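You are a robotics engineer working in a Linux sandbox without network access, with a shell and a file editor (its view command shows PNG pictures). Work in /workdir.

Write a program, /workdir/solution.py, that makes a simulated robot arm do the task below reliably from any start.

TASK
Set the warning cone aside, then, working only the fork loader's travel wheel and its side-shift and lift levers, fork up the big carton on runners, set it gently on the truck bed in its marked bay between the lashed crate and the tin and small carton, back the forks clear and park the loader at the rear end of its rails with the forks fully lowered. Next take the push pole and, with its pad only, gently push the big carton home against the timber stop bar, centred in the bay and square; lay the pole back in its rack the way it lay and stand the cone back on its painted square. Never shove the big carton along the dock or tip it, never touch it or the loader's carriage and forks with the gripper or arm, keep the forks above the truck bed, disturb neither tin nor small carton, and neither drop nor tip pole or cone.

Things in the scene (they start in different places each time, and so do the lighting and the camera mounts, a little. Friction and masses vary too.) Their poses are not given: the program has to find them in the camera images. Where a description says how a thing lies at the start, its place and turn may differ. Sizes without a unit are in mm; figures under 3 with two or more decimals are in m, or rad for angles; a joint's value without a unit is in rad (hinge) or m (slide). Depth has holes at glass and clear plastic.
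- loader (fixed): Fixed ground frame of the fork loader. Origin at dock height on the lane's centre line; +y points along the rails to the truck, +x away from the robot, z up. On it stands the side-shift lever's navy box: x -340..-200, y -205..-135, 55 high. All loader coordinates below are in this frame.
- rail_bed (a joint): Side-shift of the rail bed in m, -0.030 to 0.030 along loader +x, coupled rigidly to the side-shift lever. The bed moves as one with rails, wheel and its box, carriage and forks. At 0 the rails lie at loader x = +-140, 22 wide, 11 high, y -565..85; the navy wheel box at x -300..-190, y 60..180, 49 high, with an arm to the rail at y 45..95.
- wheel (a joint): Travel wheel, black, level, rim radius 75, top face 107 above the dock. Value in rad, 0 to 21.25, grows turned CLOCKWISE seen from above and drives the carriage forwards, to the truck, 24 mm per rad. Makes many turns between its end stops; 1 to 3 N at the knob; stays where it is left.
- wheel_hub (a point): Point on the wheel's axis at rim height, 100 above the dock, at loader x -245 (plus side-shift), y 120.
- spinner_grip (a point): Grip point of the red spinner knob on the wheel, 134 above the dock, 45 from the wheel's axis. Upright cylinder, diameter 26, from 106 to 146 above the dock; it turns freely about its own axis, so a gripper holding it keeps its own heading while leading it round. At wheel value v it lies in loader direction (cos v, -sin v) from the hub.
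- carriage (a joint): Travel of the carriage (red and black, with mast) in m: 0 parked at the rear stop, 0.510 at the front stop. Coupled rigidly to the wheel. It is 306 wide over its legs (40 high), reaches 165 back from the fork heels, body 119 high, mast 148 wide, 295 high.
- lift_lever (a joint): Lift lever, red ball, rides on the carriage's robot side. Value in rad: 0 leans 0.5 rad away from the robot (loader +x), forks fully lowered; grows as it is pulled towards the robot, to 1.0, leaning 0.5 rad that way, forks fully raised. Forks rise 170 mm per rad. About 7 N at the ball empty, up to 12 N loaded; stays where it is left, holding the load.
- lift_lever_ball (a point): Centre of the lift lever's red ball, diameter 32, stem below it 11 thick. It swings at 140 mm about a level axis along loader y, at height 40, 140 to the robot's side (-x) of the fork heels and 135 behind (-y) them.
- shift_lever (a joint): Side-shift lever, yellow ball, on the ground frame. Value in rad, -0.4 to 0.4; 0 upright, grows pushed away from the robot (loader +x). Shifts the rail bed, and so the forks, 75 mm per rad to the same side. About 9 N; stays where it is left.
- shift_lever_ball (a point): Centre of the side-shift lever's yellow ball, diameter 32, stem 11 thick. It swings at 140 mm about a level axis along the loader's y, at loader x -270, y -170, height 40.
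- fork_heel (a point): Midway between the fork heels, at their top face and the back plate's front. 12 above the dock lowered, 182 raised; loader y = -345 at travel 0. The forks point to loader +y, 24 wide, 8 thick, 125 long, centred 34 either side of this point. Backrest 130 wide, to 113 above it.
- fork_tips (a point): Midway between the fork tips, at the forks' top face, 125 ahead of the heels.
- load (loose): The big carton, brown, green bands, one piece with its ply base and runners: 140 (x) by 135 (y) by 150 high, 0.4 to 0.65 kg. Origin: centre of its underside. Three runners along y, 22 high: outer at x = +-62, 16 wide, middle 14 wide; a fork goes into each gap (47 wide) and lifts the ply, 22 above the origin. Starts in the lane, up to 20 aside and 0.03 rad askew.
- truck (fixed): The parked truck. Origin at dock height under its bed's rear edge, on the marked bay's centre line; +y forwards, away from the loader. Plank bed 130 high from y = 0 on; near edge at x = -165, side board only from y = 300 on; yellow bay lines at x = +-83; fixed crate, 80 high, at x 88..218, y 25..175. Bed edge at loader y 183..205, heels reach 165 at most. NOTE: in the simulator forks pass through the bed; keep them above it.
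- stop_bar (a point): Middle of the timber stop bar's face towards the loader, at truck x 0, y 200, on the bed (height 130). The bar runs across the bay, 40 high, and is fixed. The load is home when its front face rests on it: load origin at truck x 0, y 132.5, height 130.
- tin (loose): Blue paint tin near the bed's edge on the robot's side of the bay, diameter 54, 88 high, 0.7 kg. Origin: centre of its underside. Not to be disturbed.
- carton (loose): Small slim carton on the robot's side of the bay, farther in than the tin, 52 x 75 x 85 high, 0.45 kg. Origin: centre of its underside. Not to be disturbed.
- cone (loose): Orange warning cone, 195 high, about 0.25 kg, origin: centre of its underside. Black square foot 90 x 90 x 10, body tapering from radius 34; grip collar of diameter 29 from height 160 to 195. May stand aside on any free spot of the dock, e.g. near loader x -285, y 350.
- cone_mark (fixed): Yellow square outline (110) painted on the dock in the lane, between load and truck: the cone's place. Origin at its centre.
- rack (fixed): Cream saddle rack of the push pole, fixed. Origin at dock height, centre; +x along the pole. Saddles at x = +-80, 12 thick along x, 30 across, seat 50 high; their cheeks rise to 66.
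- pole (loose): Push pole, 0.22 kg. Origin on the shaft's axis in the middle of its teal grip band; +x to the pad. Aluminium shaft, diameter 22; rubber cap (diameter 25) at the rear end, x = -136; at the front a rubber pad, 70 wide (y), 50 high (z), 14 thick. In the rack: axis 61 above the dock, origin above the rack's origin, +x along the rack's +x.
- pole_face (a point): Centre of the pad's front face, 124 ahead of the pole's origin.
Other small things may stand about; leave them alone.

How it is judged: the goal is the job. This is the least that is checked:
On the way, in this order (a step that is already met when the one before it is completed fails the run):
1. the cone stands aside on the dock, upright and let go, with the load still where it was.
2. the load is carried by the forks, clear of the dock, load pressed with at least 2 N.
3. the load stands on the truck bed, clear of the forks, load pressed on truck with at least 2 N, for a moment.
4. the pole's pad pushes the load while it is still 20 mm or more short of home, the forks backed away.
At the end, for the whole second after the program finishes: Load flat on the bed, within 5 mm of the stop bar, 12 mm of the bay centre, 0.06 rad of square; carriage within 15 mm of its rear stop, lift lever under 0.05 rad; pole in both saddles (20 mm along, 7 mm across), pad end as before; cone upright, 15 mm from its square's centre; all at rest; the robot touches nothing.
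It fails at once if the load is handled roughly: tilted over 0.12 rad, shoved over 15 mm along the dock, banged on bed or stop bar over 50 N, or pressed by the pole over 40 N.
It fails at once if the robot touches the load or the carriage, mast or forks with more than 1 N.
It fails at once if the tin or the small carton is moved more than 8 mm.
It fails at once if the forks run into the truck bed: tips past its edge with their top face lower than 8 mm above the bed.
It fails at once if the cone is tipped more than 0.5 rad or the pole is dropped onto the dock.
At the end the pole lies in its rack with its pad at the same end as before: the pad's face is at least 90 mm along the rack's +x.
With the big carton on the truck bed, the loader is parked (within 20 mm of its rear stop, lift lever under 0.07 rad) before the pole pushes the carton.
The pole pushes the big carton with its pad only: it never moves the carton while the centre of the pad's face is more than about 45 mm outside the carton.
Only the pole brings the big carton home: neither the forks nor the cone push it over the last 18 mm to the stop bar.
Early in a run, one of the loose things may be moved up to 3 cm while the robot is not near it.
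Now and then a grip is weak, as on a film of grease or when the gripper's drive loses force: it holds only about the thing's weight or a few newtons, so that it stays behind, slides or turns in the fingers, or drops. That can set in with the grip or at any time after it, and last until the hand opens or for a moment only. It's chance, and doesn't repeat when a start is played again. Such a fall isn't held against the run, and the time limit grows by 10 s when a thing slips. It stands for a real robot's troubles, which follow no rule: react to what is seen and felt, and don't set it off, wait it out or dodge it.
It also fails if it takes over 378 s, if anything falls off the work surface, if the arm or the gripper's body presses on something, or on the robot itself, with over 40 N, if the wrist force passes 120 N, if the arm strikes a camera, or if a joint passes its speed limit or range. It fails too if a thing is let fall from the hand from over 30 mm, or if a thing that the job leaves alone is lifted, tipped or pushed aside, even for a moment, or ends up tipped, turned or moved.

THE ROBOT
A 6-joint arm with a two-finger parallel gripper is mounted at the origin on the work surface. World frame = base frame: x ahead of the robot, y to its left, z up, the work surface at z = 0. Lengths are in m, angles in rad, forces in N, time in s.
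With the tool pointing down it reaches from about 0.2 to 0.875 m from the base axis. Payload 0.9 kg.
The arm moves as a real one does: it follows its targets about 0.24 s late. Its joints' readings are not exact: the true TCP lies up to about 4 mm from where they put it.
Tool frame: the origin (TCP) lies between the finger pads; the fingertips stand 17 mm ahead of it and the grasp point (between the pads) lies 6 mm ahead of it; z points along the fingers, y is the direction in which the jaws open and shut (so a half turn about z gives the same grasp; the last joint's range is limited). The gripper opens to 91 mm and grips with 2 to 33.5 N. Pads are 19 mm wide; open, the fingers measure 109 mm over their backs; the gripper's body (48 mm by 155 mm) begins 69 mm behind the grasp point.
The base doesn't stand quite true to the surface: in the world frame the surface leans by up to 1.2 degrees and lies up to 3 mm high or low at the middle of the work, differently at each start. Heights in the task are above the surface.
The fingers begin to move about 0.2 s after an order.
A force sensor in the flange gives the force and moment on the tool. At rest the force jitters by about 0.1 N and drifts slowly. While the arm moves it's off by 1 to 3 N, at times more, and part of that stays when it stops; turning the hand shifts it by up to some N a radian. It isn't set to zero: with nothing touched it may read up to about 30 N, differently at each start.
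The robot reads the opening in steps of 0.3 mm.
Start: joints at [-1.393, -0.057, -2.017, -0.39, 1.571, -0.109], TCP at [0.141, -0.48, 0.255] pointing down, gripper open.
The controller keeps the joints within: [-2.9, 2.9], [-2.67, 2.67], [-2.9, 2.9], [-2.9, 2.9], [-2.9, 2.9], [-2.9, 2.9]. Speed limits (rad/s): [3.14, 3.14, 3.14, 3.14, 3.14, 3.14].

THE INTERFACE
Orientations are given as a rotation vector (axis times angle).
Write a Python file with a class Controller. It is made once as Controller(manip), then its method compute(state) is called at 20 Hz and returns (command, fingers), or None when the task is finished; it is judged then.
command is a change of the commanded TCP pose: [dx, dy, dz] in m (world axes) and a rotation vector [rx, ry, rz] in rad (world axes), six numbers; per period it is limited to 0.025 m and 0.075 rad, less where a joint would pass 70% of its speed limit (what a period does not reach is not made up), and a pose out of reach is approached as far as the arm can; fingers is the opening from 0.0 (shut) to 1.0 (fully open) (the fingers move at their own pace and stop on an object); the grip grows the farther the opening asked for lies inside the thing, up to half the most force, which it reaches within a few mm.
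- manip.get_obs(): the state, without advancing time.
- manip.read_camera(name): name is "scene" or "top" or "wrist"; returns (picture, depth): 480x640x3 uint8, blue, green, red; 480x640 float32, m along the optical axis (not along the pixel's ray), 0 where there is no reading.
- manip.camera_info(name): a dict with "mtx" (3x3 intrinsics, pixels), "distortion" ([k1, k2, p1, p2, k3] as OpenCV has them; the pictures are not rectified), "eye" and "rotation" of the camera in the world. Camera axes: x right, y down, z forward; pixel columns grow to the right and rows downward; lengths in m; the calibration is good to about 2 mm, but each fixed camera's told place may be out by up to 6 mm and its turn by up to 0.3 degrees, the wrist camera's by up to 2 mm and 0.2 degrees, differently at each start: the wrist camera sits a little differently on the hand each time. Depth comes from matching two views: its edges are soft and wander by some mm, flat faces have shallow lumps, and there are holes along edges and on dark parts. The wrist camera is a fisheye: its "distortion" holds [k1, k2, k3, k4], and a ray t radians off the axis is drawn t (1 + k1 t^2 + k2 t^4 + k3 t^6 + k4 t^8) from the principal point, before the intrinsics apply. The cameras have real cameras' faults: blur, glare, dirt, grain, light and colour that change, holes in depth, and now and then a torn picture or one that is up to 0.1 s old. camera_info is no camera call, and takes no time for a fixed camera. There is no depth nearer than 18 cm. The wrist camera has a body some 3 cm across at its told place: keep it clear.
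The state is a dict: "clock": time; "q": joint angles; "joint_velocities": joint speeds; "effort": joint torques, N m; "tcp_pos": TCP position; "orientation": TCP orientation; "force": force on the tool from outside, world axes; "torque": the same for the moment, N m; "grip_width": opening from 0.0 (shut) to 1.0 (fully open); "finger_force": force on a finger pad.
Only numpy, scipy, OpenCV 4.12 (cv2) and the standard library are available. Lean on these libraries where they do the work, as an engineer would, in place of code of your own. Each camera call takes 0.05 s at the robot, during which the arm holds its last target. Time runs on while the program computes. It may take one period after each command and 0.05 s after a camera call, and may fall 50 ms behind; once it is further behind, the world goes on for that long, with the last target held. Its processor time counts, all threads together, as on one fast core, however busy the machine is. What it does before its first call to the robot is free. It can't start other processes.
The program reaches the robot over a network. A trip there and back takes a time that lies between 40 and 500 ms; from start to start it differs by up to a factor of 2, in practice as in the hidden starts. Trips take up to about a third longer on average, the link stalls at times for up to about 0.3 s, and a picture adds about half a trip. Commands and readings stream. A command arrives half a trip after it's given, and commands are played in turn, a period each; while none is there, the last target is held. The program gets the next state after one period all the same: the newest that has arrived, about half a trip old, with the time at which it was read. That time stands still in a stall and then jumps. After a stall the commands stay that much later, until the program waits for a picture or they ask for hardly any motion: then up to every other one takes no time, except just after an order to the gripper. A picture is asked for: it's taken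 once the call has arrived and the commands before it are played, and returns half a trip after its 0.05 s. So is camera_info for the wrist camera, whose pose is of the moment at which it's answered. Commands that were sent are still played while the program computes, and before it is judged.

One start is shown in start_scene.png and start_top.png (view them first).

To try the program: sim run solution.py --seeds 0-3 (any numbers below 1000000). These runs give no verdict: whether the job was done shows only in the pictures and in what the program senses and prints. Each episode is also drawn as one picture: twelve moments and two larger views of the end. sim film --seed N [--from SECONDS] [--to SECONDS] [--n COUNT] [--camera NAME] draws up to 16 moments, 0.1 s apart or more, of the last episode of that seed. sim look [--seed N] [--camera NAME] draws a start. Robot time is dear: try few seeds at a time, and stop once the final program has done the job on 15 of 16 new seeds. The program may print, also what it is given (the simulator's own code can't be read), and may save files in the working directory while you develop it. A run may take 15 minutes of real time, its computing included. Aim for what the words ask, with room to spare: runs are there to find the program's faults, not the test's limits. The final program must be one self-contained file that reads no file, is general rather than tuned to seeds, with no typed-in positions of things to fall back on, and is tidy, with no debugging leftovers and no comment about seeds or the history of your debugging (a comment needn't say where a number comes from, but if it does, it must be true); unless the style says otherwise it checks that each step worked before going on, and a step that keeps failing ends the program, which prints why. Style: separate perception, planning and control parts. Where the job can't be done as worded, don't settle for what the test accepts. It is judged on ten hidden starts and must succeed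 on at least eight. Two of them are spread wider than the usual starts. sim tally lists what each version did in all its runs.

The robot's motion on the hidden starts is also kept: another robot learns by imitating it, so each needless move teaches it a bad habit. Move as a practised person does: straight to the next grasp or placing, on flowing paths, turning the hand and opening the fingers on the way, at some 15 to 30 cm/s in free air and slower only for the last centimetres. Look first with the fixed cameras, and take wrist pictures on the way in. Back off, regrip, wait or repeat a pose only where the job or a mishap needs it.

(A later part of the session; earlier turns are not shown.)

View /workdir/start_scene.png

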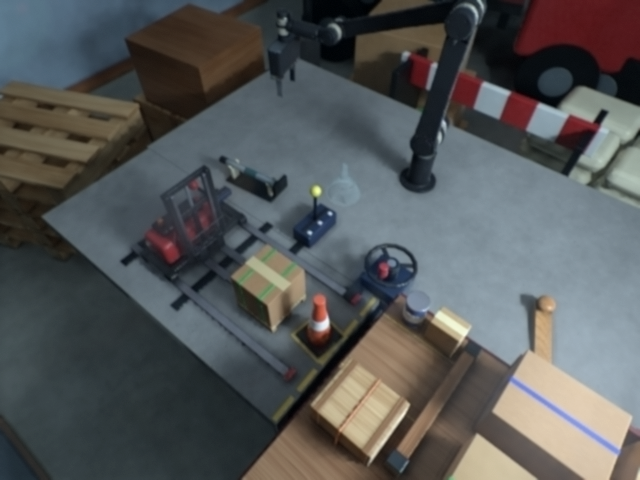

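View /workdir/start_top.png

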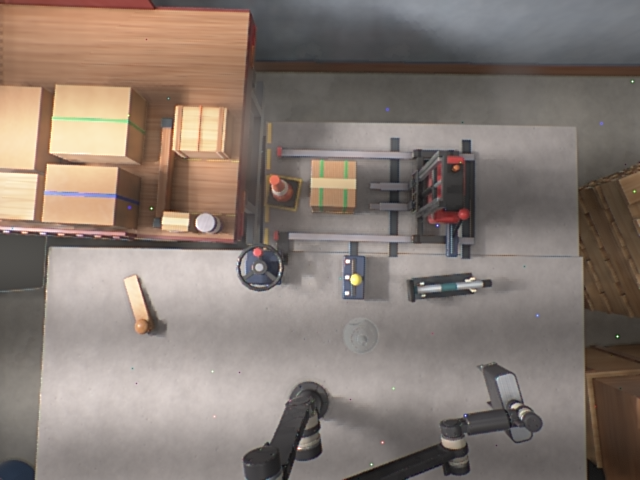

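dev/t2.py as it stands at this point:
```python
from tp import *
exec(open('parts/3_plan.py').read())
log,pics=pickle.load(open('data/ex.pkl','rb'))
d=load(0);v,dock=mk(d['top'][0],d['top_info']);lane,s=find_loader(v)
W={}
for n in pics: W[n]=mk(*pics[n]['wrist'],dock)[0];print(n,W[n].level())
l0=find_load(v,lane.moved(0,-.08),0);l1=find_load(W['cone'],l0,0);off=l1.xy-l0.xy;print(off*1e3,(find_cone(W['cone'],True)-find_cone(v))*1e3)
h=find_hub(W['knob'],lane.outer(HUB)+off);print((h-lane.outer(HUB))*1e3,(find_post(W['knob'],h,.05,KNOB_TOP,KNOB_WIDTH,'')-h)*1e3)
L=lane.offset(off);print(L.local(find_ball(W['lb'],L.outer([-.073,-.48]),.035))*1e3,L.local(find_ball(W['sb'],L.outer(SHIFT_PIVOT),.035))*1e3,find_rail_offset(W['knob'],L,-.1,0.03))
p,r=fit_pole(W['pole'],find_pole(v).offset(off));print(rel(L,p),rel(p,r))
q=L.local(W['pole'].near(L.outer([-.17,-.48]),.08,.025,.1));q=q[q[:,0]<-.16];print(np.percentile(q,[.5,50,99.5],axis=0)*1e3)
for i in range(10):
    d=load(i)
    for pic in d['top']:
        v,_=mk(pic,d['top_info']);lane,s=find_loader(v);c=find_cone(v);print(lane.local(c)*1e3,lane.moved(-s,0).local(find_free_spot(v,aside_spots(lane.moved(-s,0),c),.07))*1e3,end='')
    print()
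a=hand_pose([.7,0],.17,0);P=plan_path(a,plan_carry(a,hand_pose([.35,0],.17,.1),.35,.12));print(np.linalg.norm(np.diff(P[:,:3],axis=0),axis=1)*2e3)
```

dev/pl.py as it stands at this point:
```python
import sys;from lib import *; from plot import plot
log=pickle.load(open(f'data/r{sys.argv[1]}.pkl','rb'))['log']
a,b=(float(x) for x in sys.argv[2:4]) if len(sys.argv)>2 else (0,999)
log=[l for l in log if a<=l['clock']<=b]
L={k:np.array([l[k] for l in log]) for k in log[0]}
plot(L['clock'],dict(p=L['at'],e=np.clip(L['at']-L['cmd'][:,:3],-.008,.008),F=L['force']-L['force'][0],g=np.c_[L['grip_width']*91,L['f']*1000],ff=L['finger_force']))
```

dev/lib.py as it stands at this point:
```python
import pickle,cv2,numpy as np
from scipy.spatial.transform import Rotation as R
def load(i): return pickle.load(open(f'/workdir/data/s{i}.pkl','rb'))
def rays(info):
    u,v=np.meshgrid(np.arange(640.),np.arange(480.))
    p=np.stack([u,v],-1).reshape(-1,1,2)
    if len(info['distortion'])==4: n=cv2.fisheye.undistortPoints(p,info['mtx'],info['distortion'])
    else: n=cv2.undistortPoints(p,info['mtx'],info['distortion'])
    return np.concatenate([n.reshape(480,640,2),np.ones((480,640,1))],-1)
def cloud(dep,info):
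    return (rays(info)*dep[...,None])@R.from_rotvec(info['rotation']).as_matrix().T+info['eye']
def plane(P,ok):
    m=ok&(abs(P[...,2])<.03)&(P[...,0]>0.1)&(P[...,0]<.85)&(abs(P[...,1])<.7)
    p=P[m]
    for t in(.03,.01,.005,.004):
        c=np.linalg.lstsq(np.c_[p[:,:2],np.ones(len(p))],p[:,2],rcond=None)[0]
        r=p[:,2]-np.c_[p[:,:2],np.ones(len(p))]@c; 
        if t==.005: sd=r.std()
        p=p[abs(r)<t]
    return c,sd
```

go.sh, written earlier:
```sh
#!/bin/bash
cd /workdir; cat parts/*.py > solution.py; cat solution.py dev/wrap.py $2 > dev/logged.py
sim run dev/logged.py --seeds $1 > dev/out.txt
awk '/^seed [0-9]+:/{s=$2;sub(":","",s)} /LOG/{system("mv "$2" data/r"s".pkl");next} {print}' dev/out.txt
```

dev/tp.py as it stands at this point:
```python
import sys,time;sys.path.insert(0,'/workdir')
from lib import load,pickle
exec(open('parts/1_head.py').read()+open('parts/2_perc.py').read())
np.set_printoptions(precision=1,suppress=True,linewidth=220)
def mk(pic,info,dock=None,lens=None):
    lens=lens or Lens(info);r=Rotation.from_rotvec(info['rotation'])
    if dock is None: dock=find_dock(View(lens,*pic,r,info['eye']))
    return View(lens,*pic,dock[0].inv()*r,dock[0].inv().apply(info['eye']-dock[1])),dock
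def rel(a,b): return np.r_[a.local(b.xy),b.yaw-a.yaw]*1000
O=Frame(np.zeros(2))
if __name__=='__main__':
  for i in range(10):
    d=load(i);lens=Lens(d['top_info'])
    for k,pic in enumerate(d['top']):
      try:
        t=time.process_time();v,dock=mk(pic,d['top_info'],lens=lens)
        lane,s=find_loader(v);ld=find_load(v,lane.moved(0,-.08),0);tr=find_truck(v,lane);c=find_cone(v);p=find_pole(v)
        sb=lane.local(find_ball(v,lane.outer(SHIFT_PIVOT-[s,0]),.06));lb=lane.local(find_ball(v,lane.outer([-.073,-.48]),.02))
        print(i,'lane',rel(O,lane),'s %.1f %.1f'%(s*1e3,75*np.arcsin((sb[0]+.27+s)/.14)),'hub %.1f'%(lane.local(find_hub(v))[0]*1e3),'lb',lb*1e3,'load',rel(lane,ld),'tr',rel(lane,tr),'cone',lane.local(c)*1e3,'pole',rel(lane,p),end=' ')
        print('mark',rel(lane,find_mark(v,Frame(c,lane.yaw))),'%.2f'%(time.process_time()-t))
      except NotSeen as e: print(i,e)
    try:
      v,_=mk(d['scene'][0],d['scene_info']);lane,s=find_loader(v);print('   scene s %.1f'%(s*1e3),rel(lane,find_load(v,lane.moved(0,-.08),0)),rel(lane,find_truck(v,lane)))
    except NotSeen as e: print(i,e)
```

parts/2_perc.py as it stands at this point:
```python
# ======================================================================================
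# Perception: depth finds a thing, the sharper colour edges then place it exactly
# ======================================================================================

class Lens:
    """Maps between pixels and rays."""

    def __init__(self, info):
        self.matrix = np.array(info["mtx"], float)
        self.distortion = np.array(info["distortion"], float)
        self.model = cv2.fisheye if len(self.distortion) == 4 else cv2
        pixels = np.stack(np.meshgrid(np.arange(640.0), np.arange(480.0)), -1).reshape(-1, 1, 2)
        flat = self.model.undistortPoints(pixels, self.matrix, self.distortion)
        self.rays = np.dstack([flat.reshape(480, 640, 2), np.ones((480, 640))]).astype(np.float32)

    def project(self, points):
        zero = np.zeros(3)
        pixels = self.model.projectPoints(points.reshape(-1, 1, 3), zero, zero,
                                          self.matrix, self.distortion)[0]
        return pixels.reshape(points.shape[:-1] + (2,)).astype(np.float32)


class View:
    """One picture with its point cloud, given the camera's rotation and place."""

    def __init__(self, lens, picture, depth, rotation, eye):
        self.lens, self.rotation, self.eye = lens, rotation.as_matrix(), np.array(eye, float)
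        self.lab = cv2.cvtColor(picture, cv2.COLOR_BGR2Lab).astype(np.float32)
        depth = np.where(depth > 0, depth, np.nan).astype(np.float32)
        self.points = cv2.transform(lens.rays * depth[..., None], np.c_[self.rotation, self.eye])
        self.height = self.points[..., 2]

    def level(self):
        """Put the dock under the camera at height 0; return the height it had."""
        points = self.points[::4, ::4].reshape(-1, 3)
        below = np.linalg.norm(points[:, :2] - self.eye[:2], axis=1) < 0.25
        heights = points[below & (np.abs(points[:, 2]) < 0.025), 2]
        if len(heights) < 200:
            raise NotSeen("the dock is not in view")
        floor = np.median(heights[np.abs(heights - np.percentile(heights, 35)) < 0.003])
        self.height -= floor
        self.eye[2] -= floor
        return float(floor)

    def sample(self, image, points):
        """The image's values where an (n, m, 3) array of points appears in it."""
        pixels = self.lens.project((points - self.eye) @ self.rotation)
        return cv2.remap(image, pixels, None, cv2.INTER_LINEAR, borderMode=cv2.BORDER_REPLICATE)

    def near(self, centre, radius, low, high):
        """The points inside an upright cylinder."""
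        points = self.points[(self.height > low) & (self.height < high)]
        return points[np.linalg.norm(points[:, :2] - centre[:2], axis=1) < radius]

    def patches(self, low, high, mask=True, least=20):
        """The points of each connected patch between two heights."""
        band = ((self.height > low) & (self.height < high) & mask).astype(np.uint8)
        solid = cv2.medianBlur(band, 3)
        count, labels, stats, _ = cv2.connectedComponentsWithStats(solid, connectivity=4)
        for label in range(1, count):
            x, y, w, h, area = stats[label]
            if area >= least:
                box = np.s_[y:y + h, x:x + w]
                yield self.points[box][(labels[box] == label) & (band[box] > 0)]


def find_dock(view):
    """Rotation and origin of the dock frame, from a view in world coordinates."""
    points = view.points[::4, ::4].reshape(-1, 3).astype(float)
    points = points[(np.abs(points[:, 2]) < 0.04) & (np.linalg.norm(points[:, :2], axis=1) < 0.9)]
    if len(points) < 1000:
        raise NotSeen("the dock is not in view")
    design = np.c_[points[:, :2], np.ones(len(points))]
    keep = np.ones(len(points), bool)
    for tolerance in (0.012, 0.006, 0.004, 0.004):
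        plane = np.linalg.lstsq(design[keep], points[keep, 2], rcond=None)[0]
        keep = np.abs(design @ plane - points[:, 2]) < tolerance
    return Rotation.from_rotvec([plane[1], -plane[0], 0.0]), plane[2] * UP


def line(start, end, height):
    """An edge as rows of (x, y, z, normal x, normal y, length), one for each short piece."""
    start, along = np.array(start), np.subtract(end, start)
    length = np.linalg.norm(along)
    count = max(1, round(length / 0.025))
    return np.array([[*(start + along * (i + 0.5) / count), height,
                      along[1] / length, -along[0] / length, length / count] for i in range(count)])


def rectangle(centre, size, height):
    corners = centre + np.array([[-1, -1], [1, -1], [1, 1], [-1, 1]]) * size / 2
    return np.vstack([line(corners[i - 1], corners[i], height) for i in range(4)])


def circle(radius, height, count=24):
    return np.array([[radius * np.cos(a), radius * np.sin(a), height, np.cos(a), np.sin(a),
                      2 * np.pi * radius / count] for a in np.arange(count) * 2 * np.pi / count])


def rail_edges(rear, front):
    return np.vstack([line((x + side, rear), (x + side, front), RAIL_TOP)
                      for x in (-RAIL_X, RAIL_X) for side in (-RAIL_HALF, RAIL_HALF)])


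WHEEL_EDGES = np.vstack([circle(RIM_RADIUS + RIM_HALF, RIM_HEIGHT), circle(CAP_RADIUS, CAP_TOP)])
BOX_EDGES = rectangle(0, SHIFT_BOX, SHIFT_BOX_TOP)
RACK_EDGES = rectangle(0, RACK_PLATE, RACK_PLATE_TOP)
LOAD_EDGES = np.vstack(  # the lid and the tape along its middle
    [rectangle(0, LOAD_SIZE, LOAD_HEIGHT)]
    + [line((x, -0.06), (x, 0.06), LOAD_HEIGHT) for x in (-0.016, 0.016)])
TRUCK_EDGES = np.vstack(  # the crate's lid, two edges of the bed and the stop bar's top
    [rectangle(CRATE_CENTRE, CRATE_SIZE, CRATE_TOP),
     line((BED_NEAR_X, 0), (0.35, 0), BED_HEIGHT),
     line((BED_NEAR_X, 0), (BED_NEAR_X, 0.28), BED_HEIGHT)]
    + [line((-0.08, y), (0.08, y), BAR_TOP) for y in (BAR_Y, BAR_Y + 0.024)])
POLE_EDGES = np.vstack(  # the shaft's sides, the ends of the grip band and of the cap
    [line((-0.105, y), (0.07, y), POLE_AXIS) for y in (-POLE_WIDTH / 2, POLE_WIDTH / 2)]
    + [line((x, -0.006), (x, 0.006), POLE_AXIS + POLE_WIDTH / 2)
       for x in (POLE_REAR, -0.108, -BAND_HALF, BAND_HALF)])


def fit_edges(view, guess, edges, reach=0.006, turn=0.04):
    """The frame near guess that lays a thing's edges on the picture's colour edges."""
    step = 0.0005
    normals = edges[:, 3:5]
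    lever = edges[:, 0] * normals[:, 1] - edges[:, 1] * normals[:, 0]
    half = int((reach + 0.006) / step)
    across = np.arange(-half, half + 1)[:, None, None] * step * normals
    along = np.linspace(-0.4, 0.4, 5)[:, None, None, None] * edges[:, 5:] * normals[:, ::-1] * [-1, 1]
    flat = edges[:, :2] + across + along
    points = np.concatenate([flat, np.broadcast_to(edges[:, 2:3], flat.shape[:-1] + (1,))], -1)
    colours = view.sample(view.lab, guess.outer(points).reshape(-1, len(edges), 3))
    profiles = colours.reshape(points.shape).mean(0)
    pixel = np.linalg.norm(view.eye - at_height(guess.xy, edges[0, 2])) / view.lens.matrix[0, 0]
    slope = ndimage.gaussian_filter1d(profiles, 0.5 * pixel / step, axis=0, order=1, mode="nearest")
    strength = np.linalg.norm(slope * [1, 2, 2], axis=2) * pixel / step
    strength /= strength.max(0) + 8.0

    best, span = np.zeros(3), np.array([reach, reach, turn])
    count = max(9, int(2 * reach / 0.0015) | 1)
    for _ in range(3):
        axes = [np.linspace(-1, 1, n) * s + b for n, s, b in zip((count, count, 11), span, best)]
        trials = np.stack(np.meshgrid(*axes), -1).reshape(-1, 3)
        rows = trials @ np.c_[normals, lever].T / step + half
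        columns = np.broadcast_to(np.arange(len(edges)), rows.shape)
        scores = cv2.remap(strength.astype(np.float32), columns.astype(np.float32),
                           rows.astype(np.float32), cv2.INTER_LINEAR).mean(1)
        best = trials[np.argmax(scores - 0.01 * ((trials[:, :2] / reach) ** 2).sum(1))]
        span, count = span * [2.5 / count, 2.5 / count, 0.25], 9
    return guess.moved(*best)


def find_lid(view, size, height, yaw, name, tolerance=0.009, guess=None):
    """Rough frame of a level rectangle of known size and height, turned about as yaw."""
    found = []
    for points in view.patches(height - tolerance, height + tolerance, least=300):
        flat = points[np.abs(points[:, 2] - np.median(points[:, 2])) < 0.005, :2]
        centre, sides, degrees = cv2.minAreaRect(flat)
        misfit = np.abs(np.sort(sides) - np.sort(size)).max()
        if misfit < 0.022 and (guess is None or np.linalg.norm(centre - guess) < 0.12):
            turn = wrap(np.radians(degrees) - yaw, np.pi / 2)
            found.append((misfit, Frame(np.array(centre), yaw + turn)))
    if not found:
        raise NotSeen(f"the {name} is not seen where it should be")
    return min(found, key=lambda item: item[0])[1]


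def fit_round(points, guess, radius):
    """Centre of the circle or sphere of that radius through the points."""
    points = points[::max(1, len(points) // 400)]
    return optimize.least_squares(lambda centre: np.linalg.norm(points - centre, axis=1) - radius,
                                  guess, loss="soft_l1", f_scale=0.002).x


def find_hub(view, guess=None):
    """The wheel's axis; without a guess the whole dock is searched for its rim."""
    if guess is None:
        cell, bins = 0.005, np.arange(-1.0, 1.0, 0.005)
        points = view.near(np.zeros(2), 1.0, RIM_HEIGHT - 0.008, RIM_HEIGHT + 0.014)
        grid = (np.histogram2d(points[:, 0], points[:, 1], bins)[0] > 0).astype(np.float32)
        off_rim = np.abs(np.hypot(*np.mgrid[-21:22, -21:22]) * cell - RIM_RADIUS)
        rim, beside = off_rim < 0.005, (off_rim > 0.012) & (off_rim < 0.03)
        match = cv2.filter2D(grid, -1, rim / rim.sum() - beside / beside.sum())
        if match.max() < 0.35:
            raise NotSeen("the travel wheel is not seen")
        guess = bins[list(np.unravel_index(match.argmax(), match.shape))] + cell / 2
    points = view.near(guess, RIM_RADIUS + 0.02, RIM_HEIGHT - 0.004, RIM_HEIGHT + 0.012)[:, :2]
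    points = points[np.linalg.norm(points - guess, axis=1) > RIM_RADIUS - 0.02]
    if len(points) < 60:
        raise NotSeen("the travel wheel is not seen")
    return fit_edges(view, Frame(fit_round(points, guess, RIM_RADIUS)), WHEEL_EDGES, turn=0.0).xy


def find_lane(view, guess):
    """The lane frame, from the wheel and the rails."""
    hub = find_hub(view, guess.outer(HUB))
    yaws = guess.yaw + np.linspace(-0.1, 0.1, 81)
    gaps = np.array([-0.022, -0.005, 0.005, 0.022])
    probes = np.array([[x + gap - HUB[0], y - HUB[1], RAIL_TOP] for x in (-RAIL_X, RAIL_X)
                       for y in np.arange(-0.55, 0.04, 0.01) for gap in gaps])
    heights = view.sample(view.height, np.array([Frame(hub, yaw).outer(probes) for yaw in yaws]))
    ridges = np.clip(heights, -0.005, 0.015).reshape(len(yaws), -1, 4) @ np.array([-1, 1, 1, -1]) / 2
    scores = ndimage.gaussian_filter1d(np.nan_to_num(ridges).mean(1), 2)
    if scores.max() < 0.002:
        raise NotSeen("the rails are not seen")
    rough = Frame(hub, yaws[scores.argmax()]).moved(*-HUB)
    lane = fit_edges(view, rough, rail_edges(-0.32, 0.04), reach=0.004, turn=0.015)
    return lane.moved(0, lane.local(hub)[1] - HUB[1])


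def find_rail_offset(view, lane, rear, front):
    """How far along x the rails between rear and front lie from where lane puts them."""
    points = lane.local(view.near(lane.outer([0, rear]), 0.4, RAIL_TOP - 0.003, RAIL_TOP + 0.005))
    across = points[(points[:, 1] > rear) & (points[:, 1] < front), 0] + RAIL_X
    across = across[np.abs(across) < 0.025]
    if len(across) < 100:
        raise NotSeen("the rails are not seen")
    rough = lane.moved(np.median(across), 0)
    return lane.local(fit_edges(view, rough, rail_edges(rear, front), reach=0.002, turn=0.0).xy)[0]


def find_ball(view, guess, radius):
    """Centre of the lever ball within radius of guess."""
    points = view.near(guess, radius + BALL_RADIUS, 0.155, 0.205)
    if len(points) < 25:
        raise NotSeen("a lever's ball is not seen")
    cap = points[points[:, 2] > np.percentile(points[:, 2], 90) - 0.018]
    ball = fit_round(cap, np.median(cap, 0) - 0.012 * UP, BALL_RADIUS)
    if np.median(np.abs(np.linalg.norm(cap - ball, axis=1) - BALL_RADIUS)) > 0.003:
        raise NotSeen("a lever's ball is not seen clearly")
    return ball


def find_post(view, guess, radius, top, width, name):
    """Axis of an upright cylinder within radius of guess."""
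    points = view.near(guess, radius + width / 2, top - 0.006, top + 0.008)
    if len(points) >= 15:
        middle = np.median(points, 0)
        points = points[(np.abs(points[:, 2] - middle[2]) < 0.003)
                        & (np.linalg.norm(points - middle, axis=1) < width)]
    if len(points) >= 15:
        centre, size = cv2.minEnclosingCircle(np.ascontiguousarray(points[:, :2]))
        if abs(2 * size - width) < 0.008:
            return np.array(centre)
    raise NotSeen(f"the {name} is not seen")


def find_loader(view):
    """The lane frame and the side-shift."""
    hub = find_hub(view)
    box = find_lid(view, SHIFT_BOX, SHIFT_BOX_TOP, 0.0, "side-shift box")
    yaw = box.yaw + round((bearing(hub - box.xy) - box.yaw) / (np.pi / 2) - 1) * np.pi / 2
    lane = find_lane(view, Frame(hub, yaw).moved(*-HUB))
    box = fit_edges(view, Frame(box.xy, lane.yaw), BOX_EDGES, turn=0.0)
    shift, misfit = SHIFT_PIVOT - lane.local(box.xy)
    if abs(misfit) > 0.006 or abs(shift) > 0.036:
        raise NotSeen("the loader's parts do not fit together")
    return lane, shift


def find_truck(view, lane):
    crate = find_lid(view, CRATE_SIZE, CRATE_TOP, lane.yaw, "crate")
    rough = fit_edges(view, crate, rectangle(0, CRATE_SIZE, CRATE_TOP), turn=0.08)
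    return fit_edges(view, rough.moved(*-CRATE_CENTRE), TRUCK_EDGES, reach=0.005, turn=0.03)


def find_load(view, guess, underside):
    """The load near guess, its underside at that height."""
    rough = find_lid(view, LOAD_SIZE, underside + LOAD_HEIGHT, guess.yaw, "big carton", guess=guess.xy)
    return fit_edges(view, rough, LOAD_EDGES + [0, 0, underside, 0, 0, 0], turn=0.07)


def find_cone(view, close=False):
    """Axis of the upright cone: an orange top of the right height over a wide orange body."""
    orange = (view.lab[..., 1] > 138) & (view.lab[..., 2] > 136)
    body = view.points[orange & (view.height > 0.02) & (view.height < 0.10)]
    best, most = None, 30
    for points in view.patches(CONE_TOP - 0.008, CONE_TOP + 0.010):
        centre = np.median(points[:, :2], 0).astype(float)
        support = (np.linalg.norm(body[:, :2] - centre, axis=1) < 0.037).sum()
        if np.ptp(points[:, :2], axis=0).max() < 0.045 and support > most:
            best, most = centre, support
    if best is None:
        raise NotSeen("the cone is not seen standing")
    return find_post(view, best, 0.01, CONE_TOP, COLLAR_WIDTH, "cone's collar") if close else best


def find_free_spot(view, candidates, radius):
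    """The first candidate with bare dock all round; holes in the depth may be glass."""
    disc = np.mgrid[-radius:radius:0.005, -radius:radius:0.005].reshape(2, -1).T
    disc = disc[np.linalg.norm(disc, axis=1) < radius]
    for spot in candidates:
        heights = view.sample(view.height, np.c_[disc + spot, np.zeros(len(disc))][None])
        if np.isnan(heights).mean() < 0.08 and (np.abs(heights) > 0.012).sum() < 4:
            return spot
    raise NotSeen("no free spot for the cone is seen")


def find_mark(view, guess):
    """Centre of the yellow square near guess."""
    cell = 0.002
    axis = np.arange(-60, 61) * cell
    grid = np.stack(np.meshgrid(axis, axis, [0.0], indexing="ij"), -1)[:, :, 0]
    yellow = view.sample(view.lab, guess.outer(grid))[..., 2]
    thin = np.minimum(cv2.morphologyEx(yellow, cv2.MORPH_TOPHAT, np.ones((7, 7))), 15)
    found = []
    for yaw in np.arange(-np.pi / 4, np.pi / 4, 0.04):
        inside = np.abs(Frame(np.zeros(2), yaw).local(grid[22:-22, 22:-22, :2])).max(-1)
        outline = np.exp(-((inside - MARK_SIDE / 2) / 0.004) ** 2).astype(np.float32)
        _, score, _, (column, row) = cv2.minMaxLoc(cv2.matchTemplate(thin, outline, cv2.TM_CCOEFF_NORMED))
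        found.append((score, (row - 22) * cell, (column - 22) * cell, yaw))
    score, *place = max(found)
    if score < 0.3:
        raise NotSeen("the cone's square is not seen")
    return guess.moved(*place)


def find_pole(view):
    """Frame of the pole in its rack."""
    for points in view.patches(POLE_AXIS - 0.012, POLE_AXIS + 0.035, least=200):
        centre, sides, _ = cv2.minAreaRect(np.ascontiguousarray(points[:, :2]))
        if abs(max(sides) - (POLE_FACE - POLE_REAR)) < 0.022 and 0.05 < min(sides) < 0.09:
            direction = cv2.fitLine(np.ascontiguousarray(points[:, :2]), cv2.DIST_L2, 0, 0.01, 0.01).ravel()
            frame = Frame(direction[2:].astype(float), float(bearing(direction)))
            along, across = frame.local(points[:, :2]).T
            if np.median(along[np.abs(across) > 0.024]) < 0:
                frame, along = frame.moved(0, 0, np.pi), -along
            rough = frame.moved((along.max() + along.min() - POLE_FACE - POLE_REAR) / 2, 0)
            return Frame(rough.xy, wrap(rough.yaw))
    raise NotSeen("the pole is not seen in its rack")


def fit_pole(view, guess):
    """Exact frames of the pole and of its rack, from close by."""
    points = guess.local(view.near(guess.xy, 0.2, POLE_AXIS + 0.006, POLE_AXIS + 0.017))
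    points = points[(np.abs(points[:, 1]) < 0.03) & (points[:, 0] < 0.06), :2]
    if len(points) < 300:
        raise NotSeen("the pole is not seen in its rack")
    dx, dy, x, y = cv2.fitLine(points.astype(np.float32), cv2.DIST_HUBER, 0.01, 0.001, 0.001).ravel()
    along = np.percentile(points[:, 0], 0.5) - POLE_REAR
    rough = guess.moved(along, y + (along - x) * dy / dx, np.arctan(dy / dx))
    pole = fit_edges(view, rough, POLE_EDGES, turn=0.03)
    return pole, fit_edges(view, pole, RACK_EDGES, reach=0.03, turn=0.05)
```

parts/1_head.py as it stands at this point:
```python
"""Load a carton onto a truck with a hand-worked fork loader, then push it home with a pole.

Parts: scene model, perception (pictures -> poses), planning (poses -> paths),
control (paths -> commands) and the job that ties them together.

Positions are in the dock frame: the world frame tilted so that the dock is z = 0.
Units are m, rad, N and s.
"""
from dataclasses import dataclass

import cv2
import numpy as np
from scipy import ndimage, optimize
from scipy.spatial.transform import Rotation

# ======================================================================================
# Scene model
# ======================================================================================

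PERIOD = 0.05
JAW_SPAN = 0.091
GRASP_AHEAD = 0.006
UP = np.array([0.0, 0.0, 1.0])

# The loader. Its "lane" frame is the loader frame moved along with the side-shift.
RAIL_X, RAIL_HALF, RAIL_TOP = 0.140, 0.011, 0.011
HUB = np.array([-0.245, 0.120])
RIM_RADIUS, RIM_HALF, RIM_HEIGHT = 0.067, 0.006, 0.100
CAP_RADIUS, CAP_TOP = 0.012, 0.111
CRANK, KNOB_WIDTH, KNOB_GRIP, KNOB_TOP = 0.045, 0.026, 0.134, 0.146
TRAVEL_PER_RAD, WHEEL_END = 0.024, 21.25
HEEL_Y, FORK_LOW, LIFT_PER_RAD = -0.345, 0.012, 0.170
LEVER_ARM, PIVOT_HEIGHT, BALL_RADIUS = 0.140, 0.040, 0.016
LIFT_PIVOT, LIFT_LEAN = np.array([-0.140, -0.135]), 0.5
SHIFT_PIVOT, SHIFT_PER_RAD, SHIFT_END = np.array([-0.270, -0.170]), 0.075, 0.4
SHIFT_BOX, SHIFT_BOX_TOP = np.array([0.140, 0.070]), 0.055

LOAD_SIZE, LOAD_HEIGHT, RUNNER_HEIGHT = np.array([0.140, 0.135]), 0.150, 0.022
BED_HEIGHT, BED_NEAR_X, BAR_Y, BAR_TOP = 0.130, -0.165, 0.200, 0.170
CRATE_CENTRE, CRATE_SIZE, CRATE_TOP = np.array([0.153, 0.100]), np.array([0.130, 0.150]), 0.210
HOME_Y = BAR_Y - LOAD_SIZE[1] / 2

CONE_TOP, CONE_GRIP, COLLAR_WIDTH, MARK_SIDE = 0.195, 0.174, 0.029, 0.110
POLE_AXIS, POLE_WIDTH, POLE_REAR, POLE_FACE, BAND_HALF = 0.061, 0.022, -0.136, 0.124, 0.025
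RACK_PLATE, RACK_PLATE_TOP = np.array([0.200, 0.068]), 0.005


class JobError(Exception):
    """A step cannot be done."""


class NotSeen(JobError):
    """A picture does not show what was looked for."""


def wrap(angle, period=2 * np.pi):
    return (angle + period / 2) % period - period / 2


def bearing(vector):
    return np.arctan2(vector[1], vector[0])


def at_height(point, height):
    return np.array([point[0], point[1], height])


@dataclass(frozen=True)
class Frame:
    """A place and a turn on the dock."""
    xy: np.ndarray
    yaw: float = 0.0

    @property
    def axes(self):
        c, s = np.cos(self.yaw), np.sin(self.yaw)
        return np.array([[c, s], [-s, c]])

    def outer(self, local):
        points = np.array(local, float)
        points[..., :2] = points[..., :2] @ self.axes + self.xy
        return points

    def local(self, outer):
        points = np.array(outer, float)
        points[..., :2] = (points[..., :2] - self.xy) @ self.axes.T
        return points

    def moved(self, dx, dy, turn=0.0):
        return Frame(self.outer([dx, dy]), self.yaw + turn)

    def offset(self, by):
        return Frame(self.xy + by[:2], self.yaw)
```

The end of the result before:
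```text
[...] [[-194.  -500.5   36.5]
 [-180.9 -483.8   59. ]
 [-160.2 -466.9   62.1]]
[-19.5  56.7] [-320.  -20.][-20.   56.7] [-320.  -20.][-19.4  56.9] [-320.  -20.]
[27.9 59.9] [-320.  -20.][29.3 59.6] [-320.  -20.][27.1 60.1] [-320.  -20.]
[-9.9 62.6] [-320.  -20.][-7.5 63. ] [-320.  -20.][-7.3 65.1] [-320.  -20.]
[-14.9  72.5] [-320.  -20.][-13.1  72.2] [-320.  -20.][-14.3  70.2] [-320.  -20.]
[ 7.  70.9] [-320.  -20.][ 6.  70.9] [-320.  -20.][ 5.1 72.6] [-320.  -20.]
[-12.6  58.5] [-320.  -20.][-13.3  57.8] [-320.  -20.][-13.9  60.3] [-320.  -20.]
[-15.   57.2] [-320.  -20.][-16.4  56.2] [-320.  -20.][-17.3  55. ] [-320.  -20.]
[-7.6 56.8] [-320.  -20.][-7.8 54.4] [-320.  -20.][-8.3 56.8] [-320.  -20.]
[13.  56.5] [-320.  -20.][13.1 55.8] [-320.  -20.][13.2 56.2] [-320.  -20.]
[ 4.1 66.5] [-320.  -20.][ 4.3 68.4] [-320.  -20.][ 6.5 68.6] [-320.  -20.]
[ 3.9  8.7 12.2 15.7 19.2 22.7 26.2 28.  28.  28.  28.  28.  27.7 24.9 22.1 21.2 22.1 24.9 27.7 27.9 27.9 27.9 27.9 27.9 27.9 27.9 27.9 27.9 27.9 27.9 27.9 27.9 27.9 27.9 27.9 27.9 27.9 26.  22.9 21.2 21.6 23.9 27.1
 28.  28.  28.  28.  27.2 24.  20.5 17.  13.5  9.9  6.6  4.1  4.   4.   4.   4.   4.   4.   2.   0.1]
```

```bash
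cd /workdir; python3 - <<'E'
p='parts/2_perc.py';s=open(p).read()
s=s.replace("""    return pole, fit_edges(view, pole, RACK_EDGES, reach=0.03, turn=0.05)
""","""    points = pole.local(view.near(pole.outer([-SADDLE_X, 0]), 0.05, 0.05, 0.07))
    cheeks = points[np.abs(np.abs(points[:, 1]) - 0.021) < 0.004, 0]
    rack = pole.moved(np.median(cheeks) + SADDLE_X if len(cheeks) > 15 else 0.0, 0)
    return pole, fit_edges(view, rack, RACK_EDGES)
""");open(p,'w').write(s)
p='parts/1_head.py';s=open(p).read()
s=s.replace("RACK_PLATE, RACK_PLATE_TOP = np.array([0.200, 0.068]), 0.005","RACK_PLATE, RACK_PLATE_TOP, SADDLE_X = np.array([0.200, 0.068]), 0.005, 0.080");open(p,'w').write(s)
E
python3 dev/t2.py | sed -n 9p; time dev/go.sh 0
```

```text
[-292.9 -401.5 1570.1] [-2.2  0.  16. ]
seed 0: ran (41.7 s, 0.21 s of it while the program computed)
  peaks (forces smoothed over 0.04 s; joint_speed as a share of its limit): {'wrist_N': 26.15, 'joint_speed': 0.24}
  printed:
    12.0 lane corr [0.1 0.1] 0.0 load [ 13.5 -88. ] 0.012
    14.2 lean expected -0.033 seen -0.033 goal 0.147
    17.7   reached 0.145
    18.2 lane corr [ 0.6 -0.2] -1.687 load [ -0.2 -87.6] 0.015
    30.4 lean expected 0.500 seen 0.500 goal -0.450
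    35.2   reached -0.338
    36.4   reached -0.431
    37.2   reached -0.446
    40.2 Stopped: the fingers do not open.
seed 0 drawn, picture: /workdir/pics/film_12_0.png
1 run

real	0m39.225s
user	0m0.025s
sys	0m0.015s
```

```bash
cd /workdir; python3 dev/pl.py 0
```

View /workdir/pics/p.png

View /workdir/pics/film_12_0.png

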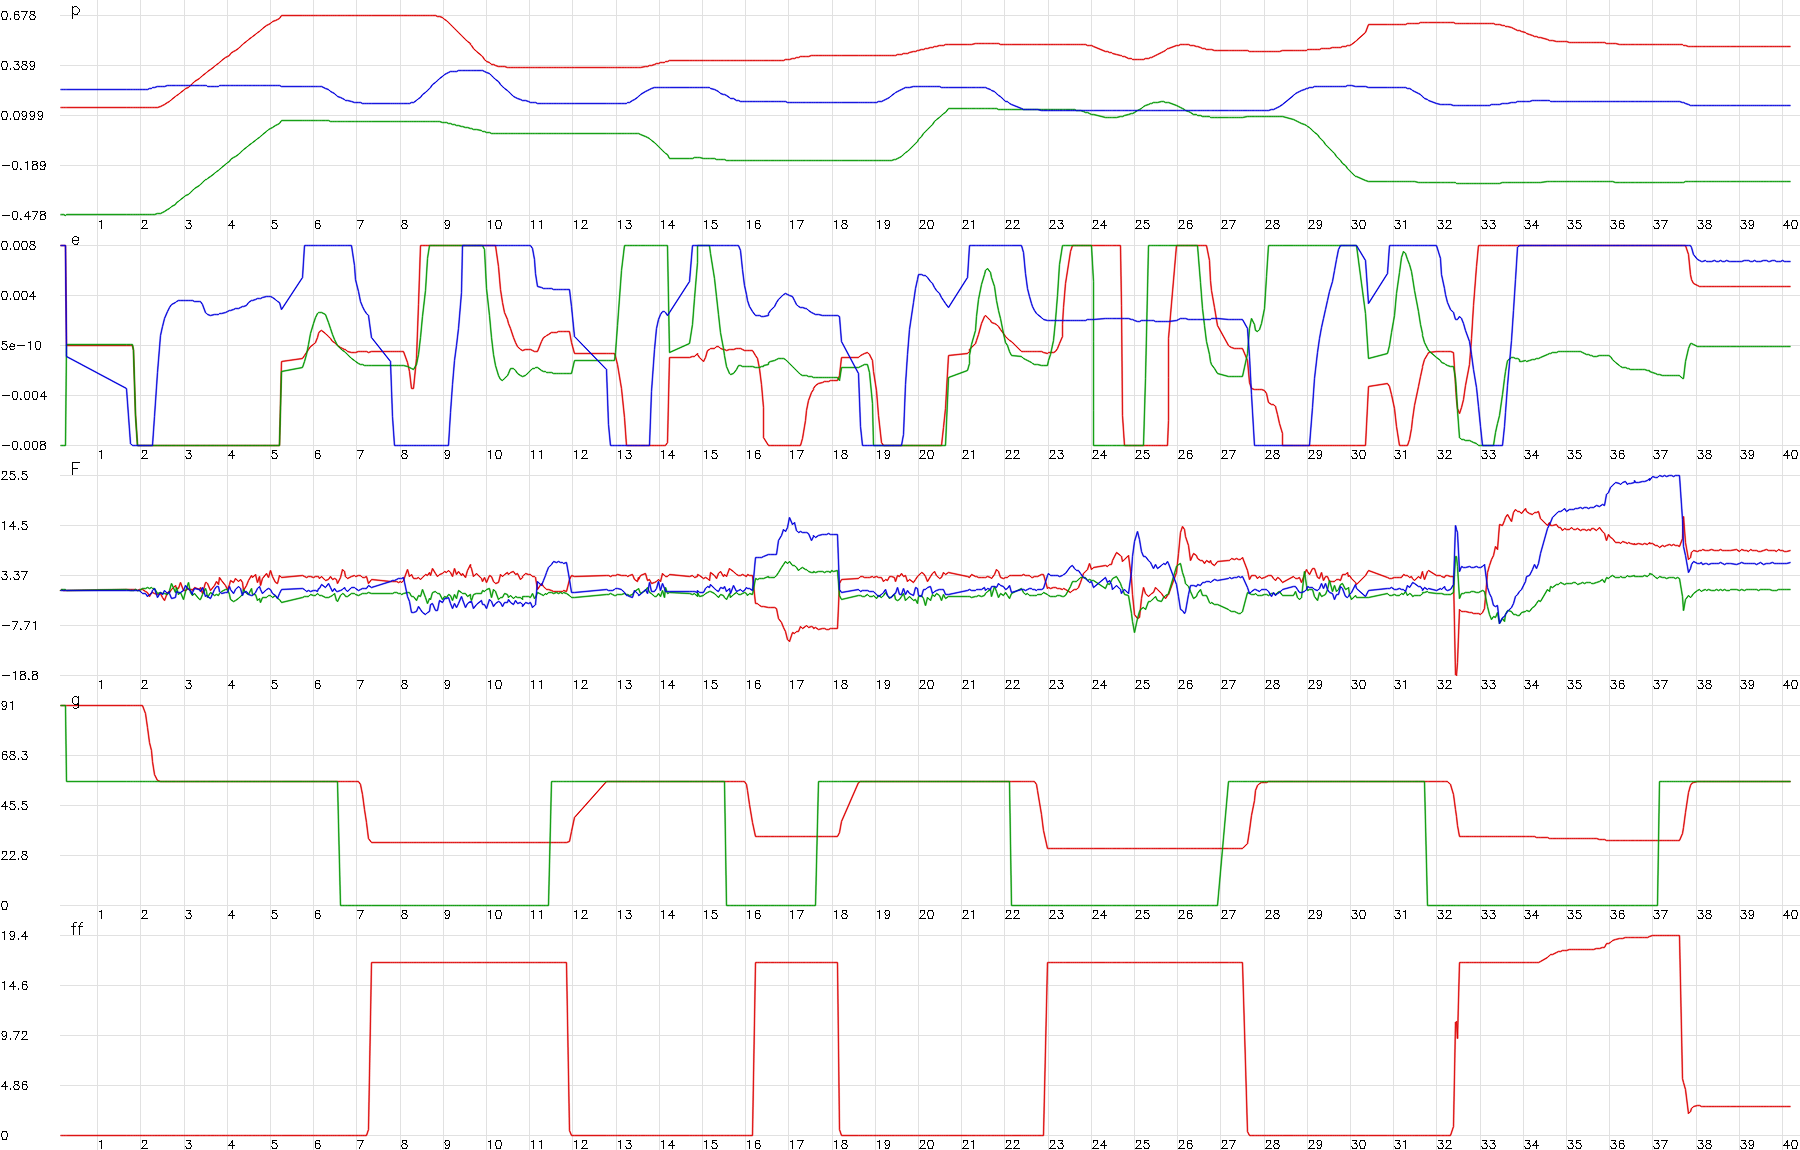

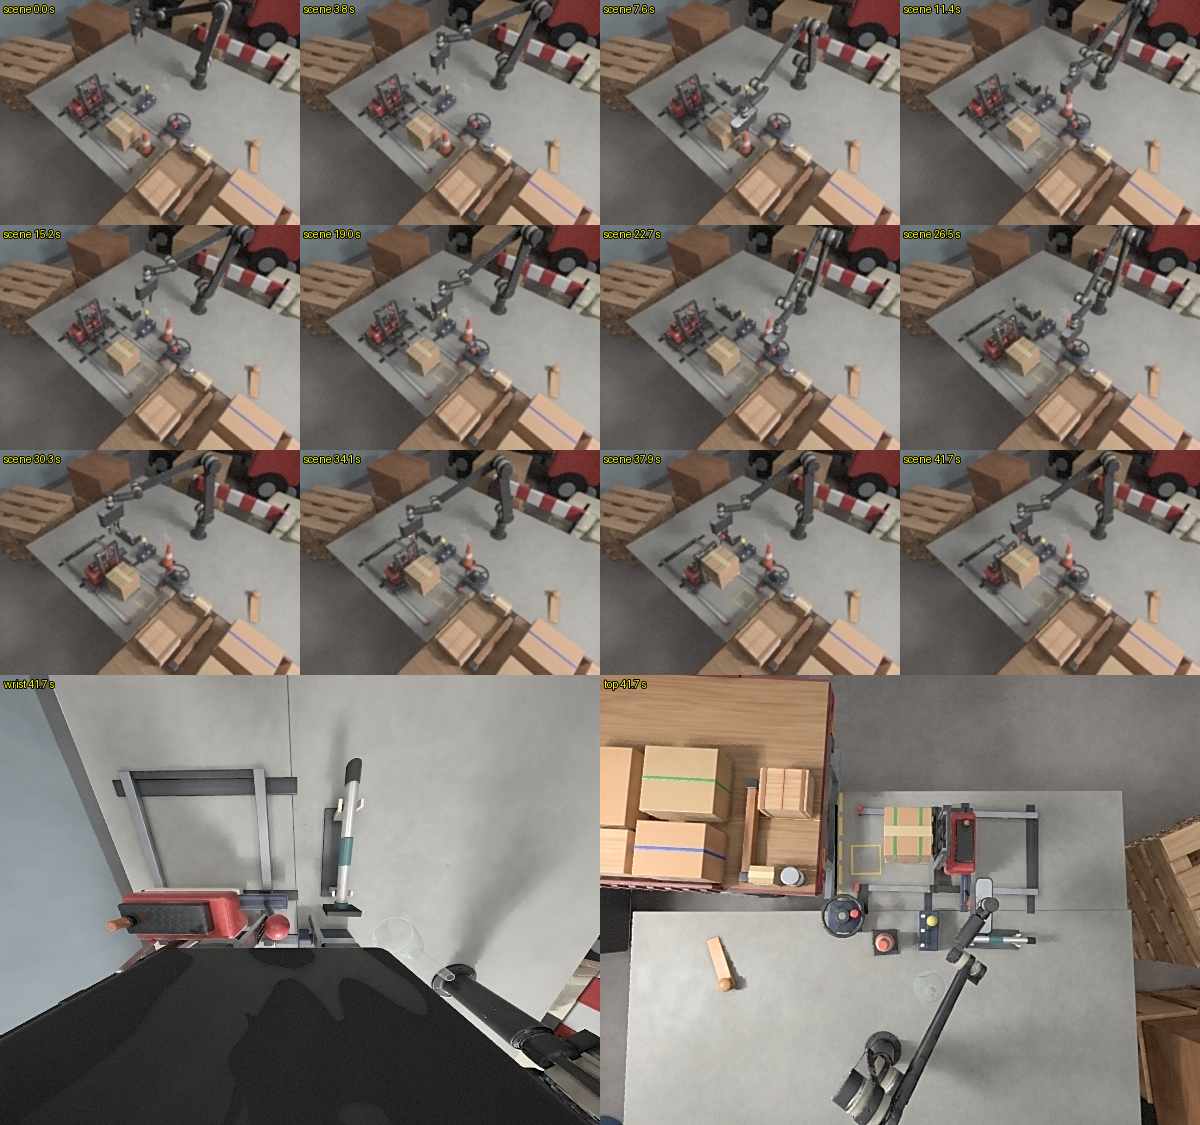

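```bash
cd /workdir; cat > dev/k.py <<'E'
from lib import *
from scipy.optimize import least_squares
np.set_printoptions(precision=3,suppress=True,linewidth=220)
D=pickle.load(open('data/r0.pkl','rb'));log=D['log'][6:]
L={k:np.array([l[k] for l in log]) for k in log[0]}
q=L['q'];Ro=R.from_rotvec(L['orientation'])
import itertools
best=[]
for s in itertools.product((1,-1),repeat=5):
    Rm=R.from_euler('ZYXZ',np.c_[q[:,0],s[0]*q[:,1]+s[1]*q[:,2]+s[2]*q[:,3]-(s[0]*q[0,1]+s[1]*q[0,2]+s[2]*q[0,3]),s[3]*(q[:,4]-np.pi/2),s[4]*q[:,5]])*R.from_euler('x',np.pi)
    best.append(((Rm*Ro.inv()).magnitude().max(),s))
print(sorted(best)[:3]);s=min(best)[1]
def frames(q):
    a=s[0]*q[:,1];b=a+s[1]*q[:,2];c=b+s[2]*q[:,3];c=c-np.round(c[0]/(np.pi/2))*np.pi/2;z=0*a
    return [R.from_euler('ZYX',np.c_[q[:,0],p,r]) for p,r in((z,z),(a,z),(b,z),(c,z),(c,s[3]*(q[:,4]-np.pi/2)))]
A=np.concatenate([f.as_matrix() for f in frames(q)],2).reshape(-1,15)
use=[1,2,3,5,6,8,9,14]
x=np.linalg.lstsq(A[:,use],L['tcp_pos'].ravel(),rcond=None)[0];print(x,np.abs(A[:,use]@x-L['tcp_pos'].ravel()).max())
dk=R.from_rotvec(D['dock'][0]);HD=R.from_euler('xz',[np.pi,-np.pi/2])
er=(Ro*(dk*R.from_rotvec(L['cmd'][:,3:])*HD).inv()).as_rotvec()
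for t in(7,11.7,15.9,16.2,17.9,22.6,32.2,32.5,35.15,36.35,37.4,39):
    i=np.searchsorted(L['clock'],t);print(t,(L['at'][i]-L['cmd'][i,:3])*1e3,er[i]*1e3,L['force'][i]-[6.8,7,-12.7],L['torque'][i]-L['torque'][90],L['effort'][i])
E
python3 dev/k.py
```

```text
Traceback (most recent call last):
  File "/workdir/dev/k.py", line 10, in <module>
    Rm=R.from_euler('ZYXZ',np.c_[q[:,0],s[0]*q[:,1]+s[1]*q[:,2]+s[2]*q[:,3]-(s[0]*q[0,1]+s[1]*q[0,2]+s[2]*q[0,3]),s[3]*(q[:,4]-np.pi/2),s[4]*q[:,5]])*R.from_euler('x',np.pi)
       ~~~~~~~~~~~~^^^^^^^^^^^^^^^^^^^^^^^^^^^^^^^^^^^^^^^^^^^^^^^^^^^^^^^^^^^^^^^^^^^^^^^^^^^^^^^^^^^^^^^^^^^^^^^^^^^^^^^^^^^^^^^^^^^^^^^^^^^^^^^^^^
  File "scipy/spatial/transform/_rotation.pyx", line 1413, in scipy.spatial.transform._rotation.Rotation.from_euler
ValueError: Expected axis specification to be a non-empty string of upto 3 characters, got ZYXZ
```

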